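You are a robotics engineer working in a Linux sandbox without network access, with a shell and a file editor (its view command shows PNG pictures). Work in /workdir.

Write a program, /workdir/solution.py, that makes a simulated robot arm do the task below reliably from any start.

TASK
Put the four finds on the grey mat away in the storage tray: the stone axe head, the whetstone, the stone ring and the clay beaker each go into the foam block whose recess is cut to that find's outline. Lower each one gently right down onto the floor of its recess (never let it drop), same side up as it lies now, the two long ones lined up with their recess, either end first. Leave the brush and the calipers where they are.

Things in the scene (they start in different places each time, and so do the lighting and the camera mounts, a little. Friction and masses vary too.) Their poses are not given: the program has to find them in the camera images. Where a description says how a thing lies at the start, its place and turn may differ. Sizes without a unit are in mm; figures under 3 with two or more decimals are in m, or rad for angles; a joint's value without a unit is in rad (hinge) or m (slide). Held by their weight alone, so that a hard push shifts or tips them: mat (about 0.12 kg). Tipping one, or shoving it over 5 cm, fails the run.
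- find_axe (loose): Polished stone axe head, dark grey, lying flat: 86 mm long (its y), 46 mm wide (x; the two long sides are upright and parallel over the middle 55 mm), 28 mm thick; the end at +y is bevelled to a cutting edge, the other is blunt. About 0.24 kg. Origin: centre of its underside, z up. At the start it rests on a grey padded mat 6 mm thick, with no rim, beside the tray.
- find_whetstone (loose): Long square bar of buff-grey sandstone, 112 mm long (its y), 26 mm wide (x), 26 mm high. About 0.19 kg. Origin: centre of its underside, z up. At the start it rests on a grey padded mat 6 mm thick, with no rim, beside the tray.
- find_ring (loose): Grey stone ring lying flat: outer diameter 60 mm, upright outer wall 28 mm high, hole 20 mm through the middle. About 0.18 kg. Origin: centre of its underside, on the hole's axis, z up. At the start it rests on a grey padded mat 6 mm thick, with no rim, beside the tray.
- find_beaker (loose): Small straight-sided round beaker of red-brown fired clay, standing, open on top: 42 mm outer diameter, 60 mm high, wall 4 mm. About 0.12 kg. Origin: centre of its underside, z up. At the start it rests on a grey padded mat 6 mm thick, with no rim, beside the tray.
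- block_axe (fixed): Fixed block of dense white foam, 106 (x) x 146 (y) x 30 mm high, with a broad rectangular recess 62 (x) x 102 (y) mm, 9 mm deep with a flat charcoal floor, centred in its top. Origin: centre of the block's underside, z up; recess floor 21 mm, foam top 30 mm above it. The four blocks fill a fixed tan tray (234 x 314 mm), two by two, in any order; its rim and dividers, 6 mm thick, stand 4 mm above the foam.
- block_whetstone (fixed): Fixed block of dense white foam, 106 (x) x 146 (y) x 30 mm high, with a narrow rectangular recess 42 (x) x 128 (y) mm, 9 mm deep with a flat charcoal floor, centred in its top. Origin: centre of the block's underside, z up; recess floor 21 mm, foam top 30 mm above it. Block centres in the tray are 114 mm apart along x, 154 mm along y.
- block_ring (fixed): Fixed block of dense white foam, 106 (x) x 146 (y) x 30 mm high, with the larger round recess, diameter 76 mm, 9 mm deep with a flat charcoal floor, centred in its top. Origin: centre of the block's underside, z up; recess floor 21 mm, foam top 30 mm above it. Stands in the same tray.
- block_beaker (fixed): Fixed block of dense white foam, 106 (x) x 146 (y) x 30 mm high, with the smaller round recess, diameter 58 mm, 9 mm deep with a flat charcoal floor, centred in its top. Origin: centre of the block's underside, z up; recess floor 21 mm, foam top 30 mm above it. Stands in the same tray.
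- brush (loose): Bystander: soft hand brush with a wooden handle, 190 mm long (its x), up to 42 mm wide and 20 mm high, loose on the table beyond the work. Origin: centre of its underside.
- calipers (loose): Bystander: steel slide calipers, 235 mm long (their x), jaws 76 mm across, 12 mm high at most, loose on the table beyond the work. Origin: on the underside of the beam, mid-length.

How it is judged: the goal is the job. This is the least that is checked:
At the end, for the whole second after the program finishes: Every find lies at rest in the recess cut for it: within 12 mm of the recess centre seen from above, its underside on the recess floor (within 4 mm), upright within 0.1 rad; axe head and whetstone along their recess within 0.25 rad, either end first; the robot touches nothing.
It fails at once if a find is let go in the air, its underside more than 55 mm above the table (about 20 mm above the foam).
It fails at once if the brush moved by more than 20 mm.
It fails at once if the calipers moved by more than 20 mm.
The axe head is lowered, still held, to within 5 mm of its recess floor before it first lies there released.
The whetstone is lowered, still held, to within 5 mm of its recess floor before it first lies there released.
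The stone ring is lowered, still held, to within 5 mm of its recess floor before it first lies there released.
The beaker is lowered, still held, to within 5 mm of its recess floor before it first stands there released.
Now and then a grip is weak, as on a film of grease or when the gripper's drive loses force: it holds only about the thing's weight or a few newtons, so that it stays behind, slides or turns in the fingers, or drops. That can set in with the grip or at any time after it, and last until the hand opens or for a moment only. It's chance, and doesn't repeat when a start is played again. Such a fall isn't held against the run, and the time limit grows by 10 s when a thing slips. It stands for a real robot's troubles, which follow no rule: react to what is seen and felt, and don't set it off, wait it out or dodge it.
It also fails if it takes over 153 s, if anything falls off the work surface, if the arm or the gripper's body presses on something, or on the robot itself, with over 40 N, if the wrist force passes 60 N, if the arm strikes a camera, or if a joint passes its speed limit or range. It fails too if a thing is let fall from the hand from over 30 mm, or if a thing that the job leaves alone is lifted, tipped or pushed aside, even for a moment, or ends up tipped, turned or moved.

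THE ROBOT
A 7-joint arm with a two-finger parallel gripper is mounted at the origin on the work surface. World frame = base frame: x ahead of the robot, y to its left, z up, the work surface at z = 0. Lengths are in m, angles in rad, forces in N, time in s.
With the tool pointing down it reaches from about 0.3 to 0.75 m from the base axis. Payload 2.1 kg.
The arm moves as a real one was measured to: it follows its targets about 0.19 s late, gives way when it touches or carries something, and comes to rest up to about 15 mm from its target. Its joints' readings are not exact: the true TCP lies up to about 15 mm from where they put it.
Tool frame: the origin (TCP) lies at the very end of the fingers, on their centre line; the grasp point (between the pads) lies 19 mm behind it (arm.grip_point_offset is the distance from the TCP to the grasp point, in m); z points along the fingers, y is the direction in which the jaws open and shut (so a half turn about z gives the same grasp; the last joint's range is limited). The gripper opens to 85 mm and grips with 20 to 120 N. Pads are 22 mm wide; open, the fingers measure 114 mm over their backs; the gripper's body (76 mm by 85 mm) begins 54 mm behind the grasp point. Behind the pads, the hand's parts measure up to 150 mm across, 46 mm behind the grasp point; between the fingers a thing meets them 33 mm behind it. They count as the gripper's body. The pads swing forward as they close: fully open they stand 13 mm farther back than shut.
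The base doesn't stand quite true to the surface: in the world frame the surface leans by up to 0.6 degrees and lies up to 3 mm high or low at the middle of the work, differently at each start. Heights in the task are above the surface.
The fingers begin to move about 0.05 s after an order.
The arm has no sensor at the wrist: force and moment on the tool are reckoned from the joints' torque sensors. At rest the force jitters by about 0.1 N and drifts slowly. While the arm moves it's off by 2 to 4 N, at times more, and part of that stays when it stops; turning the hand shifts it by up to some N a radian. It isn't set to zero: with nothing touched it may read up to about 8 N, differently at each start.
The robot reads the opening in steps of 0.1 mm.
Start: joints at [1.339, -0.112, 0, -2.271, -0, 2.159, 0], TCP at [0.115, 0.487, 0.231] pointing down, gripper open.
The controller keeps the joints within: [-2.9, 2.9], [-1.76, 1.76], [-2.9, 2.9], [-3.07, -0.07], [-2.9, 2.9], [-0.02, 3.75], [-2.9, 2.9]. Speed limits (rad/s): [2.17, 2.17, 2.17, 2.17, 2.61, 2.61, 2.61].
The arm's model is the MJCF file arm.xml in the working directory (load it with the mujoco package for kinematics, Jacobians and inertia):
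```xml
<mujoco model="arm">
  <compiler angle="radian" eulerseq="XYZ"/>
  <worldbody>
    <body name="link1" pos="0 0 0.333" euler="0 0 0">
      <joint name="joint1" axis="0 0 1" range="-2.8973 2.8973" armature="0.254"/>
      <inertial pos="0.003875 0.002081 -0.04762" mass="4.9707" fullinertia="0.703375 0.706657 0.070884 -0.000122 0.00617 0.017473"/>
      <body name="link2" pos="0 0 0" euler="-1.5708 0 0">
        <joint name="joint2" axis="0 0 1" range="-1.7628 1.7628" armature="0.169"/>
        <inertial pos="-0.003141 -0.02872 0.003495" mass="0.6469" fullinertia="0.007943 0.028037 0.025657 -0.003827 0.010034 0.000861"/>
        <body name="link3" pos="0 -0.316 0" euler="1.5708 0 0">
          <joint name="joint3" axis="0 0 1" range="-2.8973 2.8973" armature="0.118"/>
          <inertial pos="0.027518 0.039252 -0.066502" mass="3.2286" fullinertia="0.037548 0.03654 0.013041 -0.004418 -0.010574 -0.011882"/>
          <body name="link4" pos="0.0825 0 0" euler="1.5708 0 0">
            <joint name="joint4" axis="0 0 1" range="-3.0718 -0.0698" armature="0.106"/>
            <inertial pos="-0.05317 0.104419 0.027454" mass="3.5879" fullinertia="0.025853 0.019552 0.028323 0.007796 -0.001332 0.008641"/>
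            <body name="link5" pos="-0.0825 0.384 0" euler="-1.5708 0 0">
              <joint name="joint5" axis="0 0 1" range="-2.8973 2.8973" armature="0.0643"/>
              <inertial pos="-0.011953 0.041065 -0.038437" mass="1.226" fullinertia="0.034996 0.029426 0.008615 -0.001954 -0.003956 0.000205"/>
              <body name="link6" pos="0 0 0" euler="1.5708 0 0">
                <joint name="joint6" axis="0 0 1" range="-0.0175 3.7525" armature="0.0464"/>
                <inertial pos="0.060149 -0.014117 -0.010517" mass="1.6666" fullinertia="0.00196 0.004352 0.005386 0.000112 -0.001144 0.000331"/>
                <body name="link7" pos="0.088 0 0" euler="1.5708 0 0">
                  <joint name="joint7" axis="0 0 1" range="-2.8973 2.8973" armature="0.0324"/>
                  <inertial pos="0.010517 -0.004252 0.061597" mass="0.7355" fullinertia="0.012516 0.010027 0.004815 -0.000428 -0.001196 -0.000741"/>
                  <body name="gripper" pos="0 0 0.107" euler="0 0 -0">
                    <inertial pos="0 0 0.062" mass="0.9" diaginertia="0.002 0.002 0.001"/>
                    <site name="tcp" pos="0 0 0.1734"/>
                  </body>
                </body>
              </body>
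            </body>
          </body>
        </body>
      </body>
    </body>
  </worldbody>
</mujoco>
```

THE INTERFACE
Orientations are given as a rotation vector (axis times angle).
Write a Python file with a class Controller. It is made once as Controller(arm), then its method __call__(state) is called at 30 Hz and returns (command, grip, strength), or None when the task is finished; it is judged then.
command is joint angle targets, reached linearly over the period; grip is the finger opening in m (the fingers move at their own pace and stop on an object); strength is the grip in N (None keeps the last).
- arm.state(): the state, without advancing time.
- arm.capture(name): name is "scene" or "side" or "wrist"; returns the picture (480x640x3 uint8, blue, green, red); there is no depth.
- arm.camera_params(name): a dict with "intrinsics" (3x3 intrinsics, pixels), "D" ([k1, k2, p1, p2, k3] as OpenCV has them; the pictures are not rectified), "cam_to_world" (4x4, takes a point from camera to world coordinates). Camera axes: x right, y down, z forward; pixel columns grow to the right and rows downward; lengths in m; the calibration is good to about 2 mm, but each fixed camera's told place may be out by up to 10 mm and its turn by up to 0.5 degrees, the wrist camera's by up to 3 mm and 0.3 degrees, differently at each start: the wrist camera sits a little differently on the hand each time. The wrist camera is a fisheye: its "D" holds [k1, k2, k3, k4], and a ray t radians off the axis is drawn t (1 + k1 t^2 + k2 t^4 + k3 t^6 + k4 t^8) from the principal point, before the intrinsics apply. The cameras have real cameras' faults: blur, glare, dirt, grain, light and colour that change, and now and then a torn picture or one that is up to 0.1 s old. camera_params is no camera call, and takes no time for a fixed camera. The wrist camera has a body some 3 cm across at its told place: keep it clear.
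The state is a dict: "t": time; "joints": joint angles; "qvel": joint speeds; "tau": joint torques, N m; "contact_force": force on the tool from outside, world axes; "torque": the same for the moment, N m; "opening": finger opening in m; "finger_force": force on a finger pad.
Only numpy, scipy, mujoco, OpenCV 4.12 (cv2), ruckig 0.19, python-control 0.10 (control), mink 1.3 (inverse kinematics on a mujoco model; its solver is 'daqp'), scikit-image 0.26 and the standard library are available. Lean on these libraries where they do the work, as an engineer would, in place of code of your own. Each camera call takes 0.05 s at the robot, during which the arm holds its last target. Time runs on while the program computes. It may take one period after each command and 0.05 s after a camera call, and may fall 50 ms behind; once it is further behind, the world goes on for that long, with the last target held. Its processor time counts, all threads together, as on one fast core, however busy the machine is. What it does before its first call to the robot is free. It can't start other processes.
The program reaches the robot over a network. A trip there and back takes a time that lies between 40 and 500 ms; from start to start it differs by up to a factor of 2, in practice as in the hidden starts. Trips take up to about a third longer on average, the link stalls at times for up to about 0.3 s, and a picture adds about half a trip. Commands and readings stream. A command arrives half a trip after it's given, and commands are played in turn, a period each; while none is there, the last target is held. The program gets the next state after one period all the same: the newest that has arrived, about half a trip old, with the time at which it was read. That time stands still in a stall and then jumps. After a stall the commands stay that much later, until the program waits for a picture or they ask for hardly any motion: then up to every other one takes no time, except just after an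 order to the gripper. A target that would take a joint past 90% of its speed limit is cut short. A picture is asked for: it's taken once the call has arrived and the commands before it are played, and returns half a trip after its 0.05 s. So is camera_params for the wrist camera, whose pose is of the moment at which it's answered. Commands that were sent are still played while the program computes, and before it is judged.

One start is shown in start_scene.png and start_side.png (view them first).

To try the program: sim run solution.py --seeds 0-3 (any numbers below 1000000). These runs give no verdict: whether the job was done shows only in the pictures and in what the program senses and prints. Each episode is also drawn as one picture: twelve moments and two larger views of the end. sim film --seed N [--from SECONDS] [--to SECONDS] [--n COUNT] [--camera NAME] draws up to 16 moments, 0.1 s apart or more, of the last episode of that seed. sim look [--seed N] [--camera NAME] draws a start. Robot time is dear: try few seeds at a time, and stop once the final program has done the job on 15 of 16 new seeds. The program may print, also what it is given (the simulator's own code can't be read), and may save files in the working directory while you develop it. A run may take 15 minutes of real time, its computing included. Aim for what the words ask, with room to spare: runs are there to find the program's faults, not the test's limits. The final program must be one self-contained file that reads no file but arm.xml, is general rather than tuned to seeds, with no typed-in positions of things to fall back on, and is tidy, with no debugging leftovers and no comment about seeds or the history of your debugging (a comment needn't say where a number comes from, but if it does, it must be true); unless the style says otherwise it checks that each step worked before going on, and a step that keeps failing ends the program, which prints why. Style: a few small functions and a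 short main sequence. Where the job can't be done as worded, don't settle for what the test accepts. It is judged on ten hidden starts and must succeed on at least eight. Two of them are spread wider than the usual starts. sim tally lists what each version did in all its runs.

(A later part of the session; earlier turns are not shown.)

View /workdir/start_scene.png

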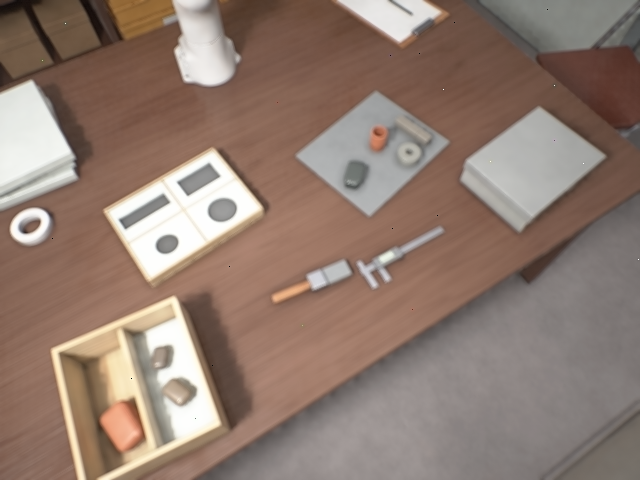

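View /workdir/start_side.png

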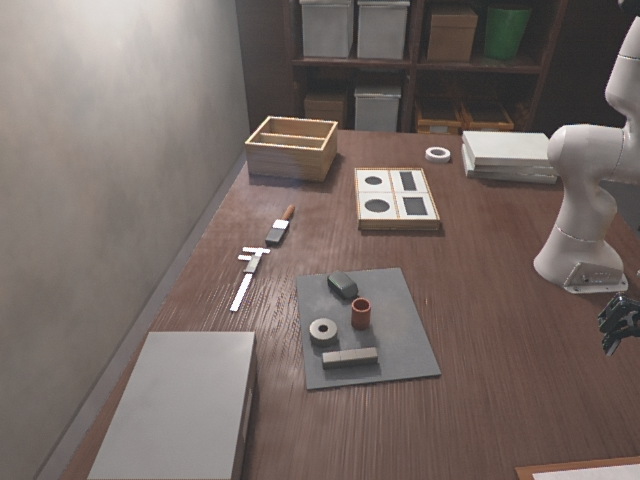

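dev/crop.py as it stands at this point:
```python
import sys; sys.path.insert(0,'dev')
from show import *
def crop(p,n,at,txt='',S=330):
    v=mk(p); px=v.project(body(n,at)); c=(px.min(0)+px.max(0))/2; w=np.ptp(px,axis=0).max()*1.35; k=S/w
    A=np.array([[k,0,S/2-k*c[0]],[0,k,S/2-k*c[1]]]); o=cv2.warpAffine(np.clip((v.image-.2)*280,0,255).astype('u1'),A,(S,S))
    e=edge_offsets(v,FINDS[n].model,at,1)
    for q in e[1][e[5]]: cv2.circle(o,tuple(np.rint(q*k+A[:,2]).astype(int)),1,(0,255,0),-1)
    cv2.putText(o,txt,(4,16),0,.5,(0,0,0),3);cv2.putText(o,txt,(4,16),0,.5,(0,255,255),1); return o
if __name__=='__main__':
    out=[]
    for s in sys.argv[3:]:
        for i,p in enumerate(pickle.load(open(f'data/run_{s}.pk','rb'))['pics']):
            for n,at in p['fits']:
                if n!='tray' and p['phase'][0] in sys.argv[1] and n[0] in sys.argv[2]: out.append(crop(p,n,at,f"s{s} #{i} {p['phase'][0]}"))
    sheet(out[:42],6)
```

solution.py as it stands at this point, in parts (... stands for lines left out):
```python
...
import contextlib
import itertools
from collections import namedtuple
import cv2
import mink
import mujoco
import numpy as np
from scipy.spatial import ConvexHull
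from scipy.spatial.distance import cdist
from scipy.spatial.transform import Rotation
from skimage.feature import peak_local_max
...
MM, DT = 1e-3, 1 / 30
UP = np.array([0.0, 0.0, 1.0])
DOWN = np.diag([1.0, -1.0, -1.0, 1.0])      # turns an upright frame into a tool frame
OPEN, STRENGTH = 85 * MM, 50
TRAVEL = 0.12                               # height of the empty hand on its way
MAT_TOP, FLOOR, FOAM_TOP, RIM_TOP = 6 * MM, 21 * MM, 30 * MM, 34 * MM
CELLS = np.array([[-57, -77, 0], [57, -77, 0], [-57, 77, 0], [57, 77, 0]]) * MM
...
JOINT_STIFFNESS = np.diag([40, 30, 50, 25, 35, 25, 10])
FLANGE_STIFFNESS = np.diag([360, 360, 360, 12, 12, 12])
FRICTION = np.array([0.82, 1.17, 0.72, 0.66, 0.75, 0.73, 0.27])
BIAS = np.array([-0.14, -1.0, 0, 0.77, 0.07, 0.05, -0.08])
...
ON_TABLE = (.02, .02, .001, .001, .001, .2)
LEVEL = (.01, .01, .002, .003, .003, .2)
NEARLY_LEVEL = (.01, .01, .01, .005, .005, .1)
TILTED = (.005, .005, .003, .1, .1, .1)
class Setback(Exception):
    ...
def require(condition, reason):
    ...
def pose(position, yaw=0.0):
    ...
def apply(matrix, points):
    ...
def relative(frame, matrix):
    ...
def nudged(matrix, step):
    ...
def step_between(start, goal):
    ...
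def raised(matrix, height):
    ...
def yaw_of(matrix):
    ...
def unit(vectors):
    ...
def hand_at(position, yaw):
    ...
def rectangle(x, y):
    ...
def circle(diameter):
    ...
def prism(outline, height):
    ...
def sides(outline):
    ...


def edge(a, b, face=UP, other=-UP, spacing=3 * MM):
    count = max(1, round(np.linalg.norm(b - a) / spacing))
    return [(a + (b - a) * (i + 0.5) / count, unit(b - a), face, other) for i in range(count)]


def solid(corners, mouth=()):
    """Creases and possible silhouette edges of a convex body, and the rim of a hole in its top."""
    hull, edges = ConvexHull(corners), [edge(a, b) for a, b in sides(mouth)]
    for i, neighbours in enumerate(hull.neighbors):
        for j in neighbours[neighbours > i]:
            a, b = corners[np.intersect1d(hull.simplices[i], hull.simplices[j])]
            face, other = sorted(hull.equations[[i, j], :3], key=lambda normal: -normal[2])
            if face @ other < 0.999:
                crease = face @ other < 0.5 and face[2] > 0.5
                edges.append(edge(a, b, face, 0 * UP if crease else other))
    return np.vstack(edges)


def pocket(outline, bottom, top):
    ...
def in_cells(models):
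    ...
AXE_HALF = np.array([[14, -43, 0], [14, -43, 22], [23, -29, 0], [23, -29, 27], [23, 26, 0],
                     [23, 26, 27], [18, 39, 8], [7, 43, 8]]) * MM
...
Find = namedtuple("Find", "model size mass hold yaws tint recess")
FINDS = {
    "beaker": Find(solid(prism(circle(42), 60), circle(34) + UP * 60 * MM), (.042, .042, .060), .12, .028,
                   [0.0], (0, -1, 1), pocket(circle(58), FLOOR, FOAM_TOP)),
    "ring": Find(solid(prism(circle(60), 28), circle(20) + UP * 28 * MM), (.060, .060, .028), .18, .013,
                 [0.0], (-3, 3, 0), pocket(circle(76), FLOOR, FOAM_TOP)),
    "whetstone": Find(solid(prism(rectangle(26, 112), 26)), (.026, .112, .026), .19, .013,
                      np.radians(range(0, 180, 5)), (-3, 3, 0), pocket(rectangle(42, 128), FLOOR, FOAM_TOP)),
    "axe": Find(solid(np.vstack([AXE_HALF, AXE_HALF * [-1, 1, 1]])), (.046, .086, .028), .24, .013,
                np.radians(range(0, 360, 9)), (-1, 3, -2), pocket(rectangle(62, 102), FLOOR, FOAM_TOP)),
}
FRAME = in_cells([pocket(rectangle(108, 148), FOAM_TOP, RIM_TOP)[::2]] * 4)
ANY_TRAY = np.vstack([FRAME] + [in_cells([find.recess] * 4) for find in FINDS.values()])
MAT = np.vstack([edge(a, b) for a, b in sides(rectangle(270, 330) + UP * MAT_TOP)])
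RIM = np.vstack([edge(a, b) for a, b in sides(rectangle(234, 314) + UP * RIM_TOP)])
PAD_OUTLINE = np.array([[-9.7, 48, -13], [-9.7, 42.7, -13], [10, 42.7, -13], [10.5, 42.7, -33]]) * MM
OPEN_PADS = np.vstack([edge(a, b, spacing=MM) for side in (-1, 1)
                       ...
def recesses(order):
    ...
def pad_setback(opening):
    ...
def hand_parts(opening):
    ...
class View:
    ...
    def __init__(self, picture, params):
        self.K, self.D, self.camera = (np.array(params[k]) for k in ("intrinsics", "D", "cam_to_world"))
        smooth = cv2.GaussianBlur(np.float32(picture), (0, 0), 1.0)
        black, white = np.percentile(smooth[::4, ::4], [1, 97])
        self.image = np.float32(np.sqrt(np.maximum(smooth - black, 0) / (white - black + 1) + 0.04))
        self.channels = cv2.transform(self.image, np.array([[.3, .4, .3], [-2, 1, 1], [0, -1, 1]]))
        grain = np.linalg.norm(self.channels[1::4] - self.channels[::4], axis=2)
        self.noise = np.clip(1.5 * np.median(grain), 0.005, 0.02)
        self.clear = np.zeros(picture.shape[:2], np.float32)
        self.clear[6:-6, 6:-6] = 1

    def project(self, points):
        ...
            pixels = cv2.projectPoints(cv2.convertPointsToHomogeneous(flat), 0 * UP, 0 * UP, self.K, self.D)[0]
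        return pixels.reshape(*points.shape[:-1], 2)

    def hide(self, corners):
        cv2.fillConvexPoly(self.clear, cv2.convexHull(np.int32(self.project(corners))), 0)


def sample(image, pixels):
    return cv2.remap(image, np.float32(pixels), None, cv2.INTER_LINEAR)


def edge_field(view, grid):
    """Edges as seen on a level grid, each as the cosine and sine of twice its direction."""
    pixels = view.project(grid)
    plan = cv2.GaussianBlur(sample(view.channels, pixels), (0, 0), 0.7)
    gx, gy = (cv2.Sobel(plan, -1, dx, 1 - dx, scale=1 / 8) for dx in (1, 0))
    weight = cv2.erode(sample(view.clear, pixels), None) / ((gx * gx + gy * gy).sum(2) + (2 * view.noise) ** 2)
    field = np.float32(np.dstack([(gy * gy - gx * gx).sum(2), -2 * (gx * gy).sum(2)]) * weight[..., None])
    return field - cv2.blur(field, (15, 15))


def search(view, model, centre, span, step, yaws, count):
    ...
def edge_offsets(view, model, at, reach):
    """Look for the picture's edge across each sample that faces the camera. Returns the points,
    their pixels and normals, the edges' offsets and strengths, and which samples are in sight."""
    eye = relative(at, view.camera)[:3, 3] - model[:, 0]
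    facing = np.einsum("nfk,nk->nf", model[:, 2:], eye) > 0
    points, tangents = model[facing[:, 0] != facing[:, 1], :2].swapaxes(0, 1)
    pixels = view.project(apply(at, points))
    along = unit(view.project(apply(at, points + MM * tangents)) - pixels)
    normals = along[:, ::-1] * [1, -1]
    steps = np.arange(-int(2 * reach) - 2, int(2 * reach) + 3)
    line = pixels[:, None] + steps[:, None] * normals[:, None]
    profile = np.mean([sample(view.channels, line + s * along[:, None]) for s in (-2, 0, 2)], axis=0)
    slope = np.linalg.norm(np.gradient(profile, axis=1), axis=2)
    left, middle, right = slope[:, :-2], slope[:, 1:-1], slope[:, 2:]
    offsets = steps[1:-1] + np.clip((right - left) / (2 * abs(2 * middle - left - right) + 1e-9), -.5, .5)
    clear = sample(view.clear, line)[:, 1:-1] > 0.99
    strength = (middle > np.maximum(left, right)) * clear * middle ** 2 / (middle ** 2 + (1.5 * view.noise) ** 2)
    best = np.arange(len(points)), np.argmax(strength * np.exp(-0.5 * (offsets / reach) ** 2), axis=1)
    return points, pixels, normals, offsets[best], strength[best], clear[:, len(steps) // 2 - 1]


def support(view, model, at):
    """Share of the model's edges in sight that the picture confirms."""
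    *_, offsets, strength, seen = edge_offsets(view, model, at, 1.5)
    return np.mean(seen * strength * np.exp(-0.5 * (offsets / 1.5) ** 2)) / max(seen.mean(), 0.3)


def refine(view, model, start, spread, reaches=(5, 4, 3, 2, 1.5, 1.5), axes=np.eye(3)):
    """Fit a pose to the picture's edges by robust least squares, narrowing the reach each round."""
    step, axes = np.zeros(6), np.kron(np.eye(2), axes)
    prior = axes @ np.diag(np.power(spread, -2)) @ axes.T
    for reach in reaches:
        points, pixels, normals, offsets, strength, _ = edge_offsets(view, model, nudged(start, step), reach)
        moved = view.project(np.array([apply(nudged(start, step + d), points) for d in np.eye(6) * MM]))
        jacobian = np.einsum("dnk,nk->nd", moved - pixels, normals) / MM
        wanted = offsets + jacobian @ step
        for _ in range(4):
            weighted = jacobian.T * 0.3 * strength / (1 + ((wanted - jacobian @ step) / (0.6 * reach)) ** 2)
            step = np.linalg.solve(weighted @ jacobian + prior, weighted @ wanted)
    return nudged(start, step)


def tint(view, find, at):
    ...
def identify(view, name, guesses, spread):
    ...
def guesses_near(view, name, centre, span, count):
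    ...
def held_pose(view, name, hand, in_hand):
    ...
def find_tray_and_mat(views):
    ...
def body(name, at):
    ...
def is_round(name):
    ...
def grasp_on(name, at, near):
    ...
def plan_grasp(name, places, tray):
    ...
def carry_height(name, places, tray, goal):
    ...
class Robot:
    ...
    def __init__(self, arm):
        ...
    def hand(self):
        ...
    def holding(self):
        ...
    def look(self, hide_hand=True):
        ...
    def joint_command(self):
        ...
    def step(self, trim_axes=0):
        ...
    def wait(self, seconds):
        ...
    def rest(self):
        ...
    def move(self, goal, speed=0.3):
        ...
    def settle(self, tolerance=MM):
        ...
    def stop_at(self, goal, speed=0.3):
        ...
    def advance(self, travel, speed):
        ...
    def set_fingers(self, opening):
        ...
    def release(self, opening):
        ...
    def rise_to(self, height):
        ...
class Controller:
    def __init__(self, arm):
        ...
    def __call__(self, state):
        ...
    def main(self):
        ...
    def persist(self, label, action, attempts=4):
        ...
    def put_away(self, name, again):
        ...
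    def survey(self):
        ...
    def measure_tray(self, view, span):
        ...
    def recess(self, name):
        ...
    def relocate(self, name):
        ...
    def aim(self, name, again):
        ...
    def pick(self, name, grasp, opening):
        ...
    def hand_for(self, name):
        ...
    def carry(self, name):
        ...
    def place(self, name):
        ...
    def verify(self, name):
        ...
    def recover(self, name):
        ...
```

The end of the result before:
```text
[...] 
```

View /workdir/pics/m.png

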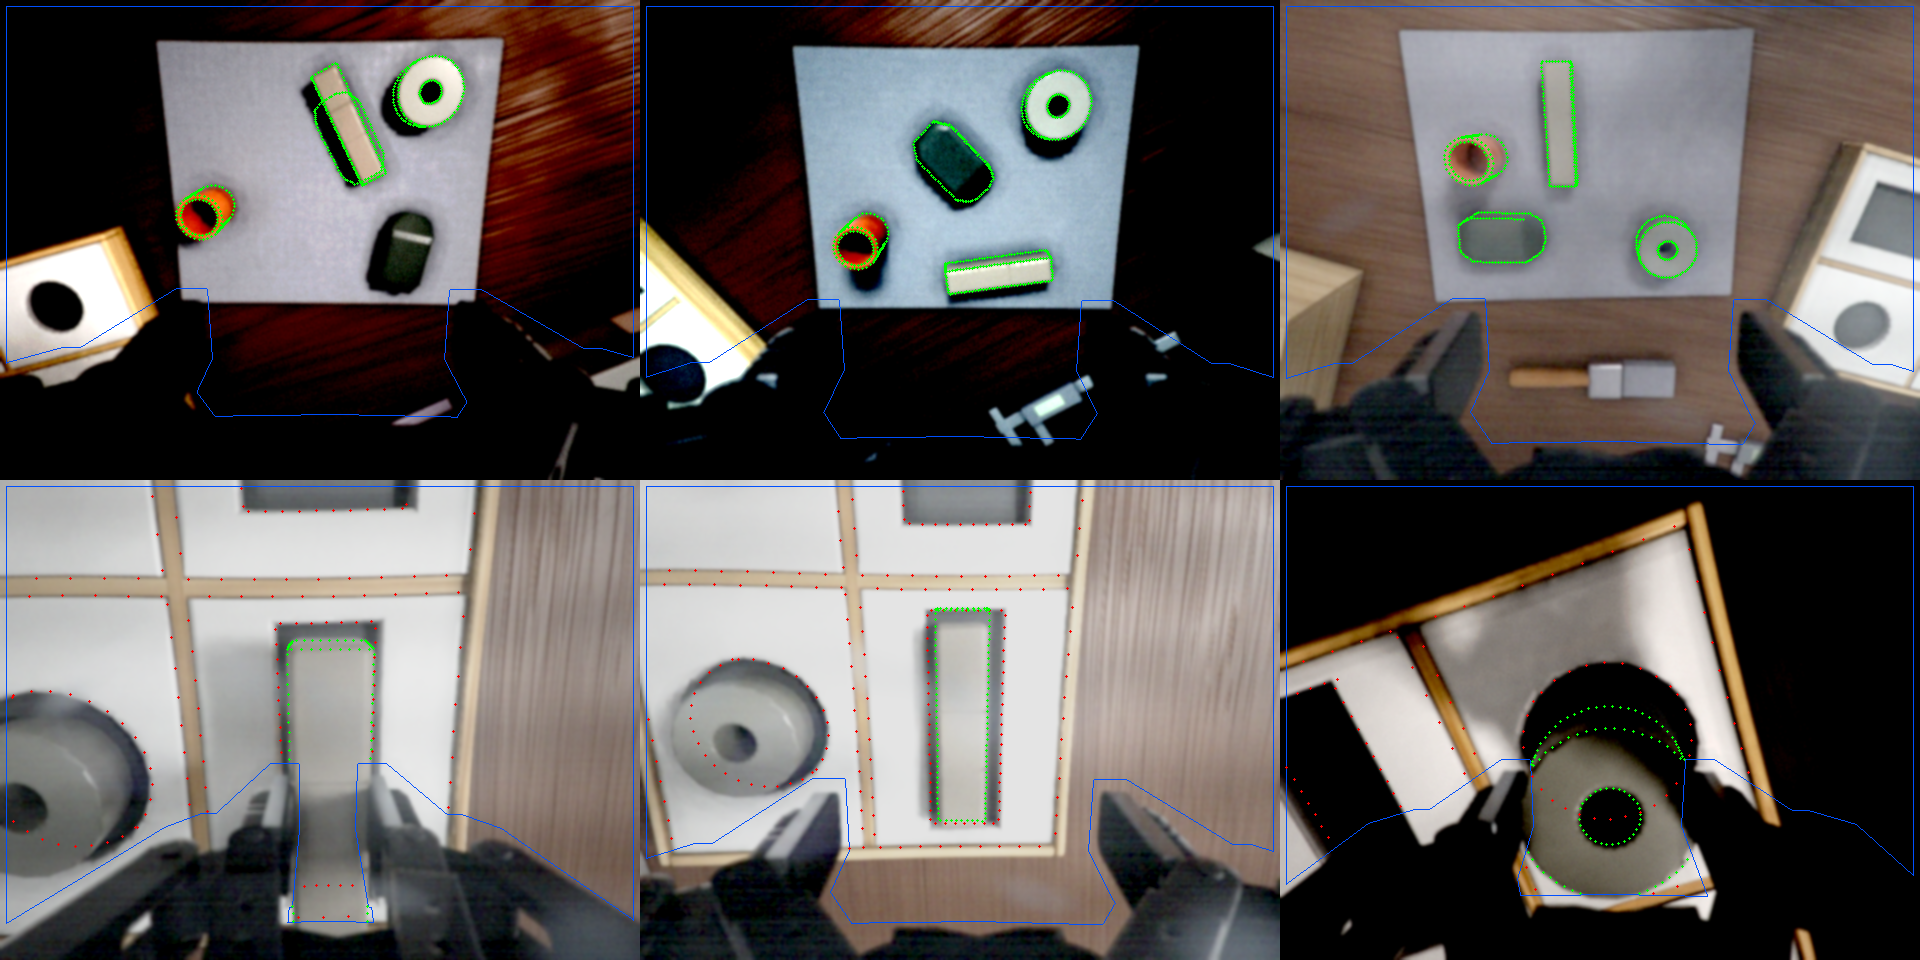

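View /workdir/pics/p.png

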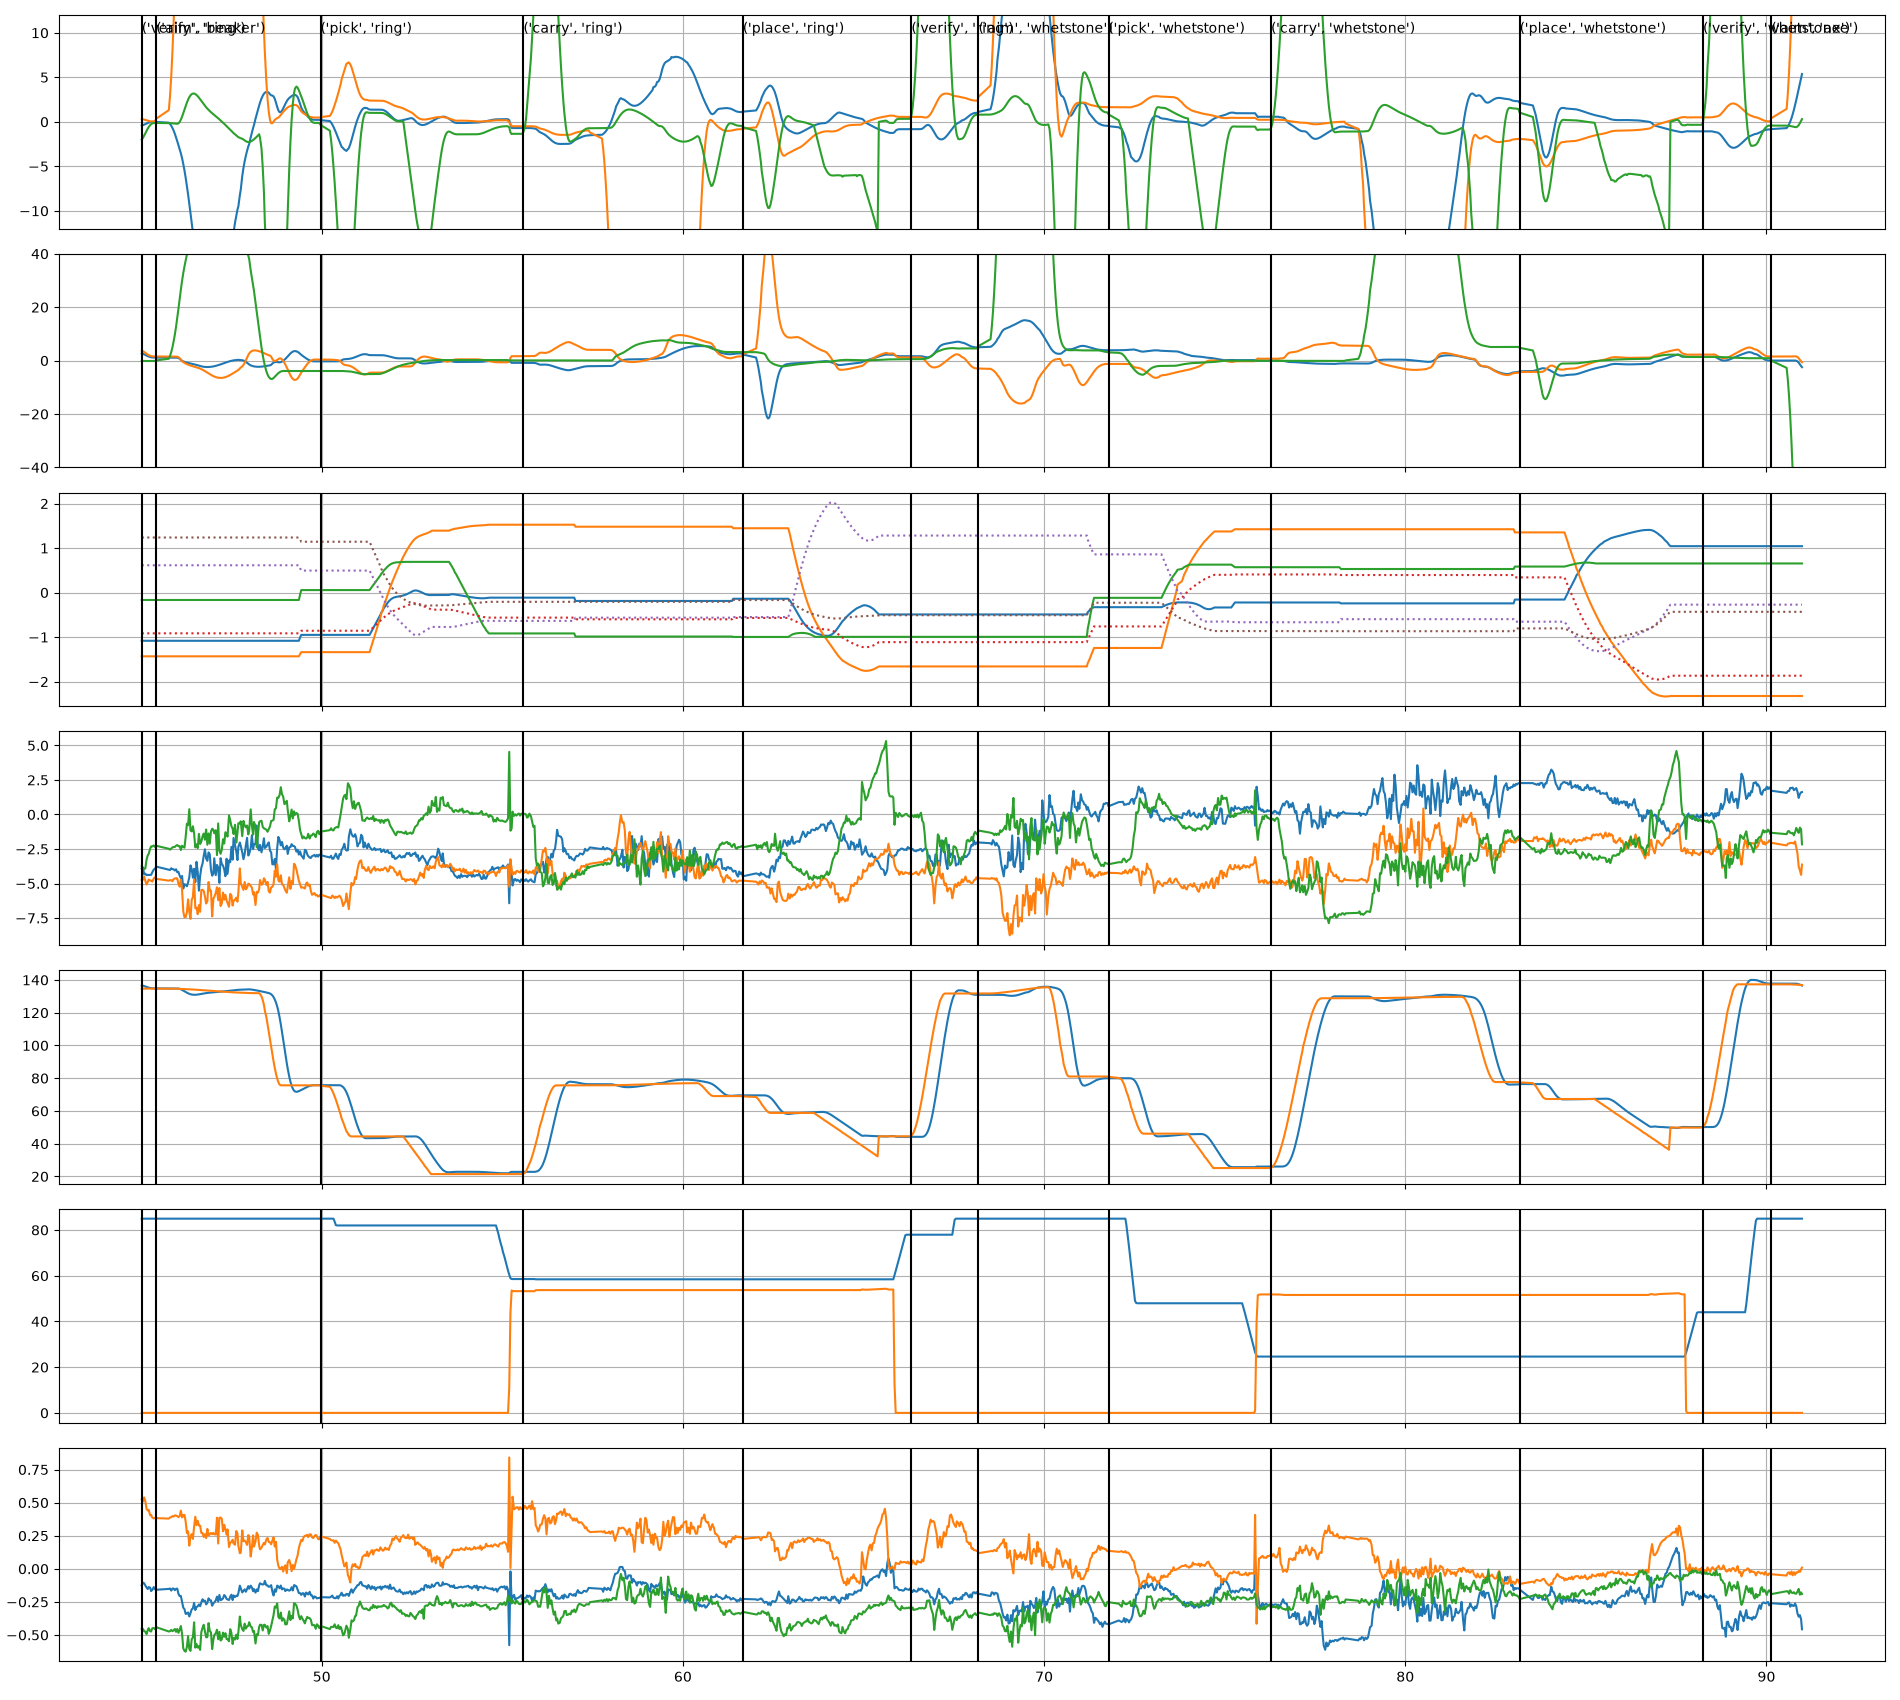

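```bash
cd /workdir; mkdir -p data/old; for s in 0 1 5 6; do cp data/run_$s.pk data/old/a$s.pk; done; python - <<'E'
s=open('solution.py').read()
def cut(a,b,new):
    global s
    i=s.index(a); j=s.index(b,i); s=s[:i]+new+s[j:]
cut('        self.channels = cv2','        self.clear = np.zeros','''        self.channels = cv2.transform(self.image, np.array([[.3, .4, .3], [-2, 1, 1], [0, -1, 1]]))
        self.slopes = gradients(self.channels)
        lit = self.channels[::4, ::4, 0] >= self.channels[..., 0].mean()
        self.noise = max(0.006, 1.5 * np.median(np.linalg.norm(self.slopes[0][::4, ::4][lit], axis=1)))
''')
s=s.replace('''def sample(image''','''def gradients(image):
    return [cv2.Sobel(image, -1, dx, 1 - dx, scale=1 / 8) for dx in (1, 0)]


def sample(image''')
cut('    plan = cv2.Gauss','    weight = cv2.erode','''    gx, gy = gradients(cv2.GaussianBlur(sample(view.channels, pixels), (0, 0), 0.7))
''')
cut('    profile = np.mean','    left, middle','''    gx, gy = (np.mean([sample(g, line + s * along[:, None]) for s in (-2, 0, 2)], axis=0) for g in view.slopes)
    slope, skew = (np.linalg.norm(gx * d[:, :1, None] + gy * d[:, 1:, None], axis=2) for d in (normals, along))
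''')
cut('    strength = (middle >','    best = np.arange','''    strength = middle ** 2 / (middle ** 2 + 8 * skew[:, 1:-1] ** 2 + (1.5 * view.noise) ** 2)
    strength *= (middle > np.maximum(left, right)) * clear
''')
cut('def support','def refine','''def support(view, model, at):
    """Share of the model's edges in sight that the picture confirms; a long line counts for less."""
    _, pixels, normals, offsets, strength, seen = edge_offsets(view, model, at, 2)
    apart = normals @ pixels.T - np.sum(normals * pixels, axis=1, keepdims=True)
    weight = (1 + np.sum((abs(normals @ normals.T) > 0.99) & (abs(apart) < 4), axis=1)) ** -0.5
    confirmed = seen * strength * np.exp(-0.5 * (offsets / 1.8) ** 2)
    return weight @ confirmed / max(weight @ seen, 0.5 * weight.sum())


''')
s=s.replace('''def solid(corners, mouth=()):
    """Creases and possible silhouette edges of a convex body, and the rim of a hole in its top."""
    hull, edges = ConvexHull(corners), [edge(a, b) for a, b in sides(mouth)]''','''def solid(corners, mouth=()):
    """Creases and possible silhouette edges of a convex body, and the rim of a hole in its top."""
    hull, edges = ConvexHull(corners), [edge(a, b) for a, b in sides(mouth)]''').replace("face @ other < 0.5 and","face @ other < 0.8 and")
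open('solution.py','w').write(s)
E
cat > dev/axe.py <<'E'
import sys; sys.path.insert(0,'dev')
from crop import *
np.set_printoptions(precision=2,suppress=True,linewidth=160)
P={s:pickle.load(open(f'data/old/a{s}.pk','rb'))['pics'] for s in (0,1,5,6)}
r=np.radians
cases=[(0,4,[.5123,-.3069,.0145],-177),(0,11,[.5087,-.301,.0135],-177),(0,8,[.5087,-.301,.0135],-177),(1,4,[.502,.144,.0135],-73),(1,20,[.498,.151,.013],-72),(1,22,[.50,.15,.013],-72),(1,28,[.50,.152,.013],-72),(5,4,[.615,.348,.0125],-70+0),(6,4,[.618,-.26,.0159],14)]
def mod(p): 
    H=np.array([[p[0],-43,p[1]],[p[0],-43,p[2]],[23,-p[3],0],[23,-p[3],p[4]],[23,p[5],0],[23,p[5],p[4]],[p[6],p[7],p[8]],[6,43,p[8]]])*MM
    return solid(np.vstack([H,H*[-1,1,1]]))
p=np.array([14,2,22,29,27,26,18,39,8.]); C=[]
for s,i,c,y in cases:
    v=mk(P[s][i]); 
    if s==5: c=[.57,.38,.0125]
    g=search(v,mod(p),c,.08 if s==5 else .01,.002,r(range(0,360,6)) if s==5 else r([y]),6); f=[refine(v,mod(p),a,(.01,.01,.0003,.001,.001,.2)) for a in g]
    C.append((P[s][i],v,max(f,key=lambda a:support(v,mod(p),a))))
for s,i in [(0,12),(1,21)]:
    q=P[s][i]; C.append((q,mk(q),raised(q['hand']@q['in_hand'],.0025)))
def ev(p,keep=False):
    m=mod(p); f=[refine(v,m,a,(.01,.01,.0003,.001,.001,.2),(5,3,2,1.5)) for _,v,a in C]
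    return f if keep else np.mean([support(c[1],m,a) for c,a in zip(C,f)])
b=ev(p); print(b)
for st in (3,2,2,1,1,.5):
    for k in range(len(p)):
        for d in (st,-st):
            q=p.copy(); q[k]+=d
            if q[1]<0 or q[4]>28: continue
            e=ev(q)
            if e>b: b,p=e,q
    print(b,p)
FINDS['axe']=FINDS['axe']._replace(model=mod(p))
sheet([crop(c[0],'axe',a,'%.2f'%support(c[1],mod(p),a),440) for c,a in zip(C,ev(p,True))],4)
E
OMP_NUM_THREADS=1 python dev/axe.py
```

View /workdir/pics/m.png

```text
0.4109821343831891
0.4519763721592488 [17.  2. 22. 32. 27. 29. 18. 39.  8.]
0.46152739117115116 [17.  2. 22. 32. 25. 31. 18. 39.  6.]
0.4622943586815118 [17.  2. 22. 32. 25. 29. 18. 39.  6.]
0.46616393199850586 [17.  1. 23. 32. 25. 29. 17. 40.  6.]
0.46625888617208616 [17.  1. 23. 32. 25. 29. 16. 40.  6.]
0.4671900016541091 [17.   1.5 23.  32.  24.5 29.  16.5 40.5  6. ]
```

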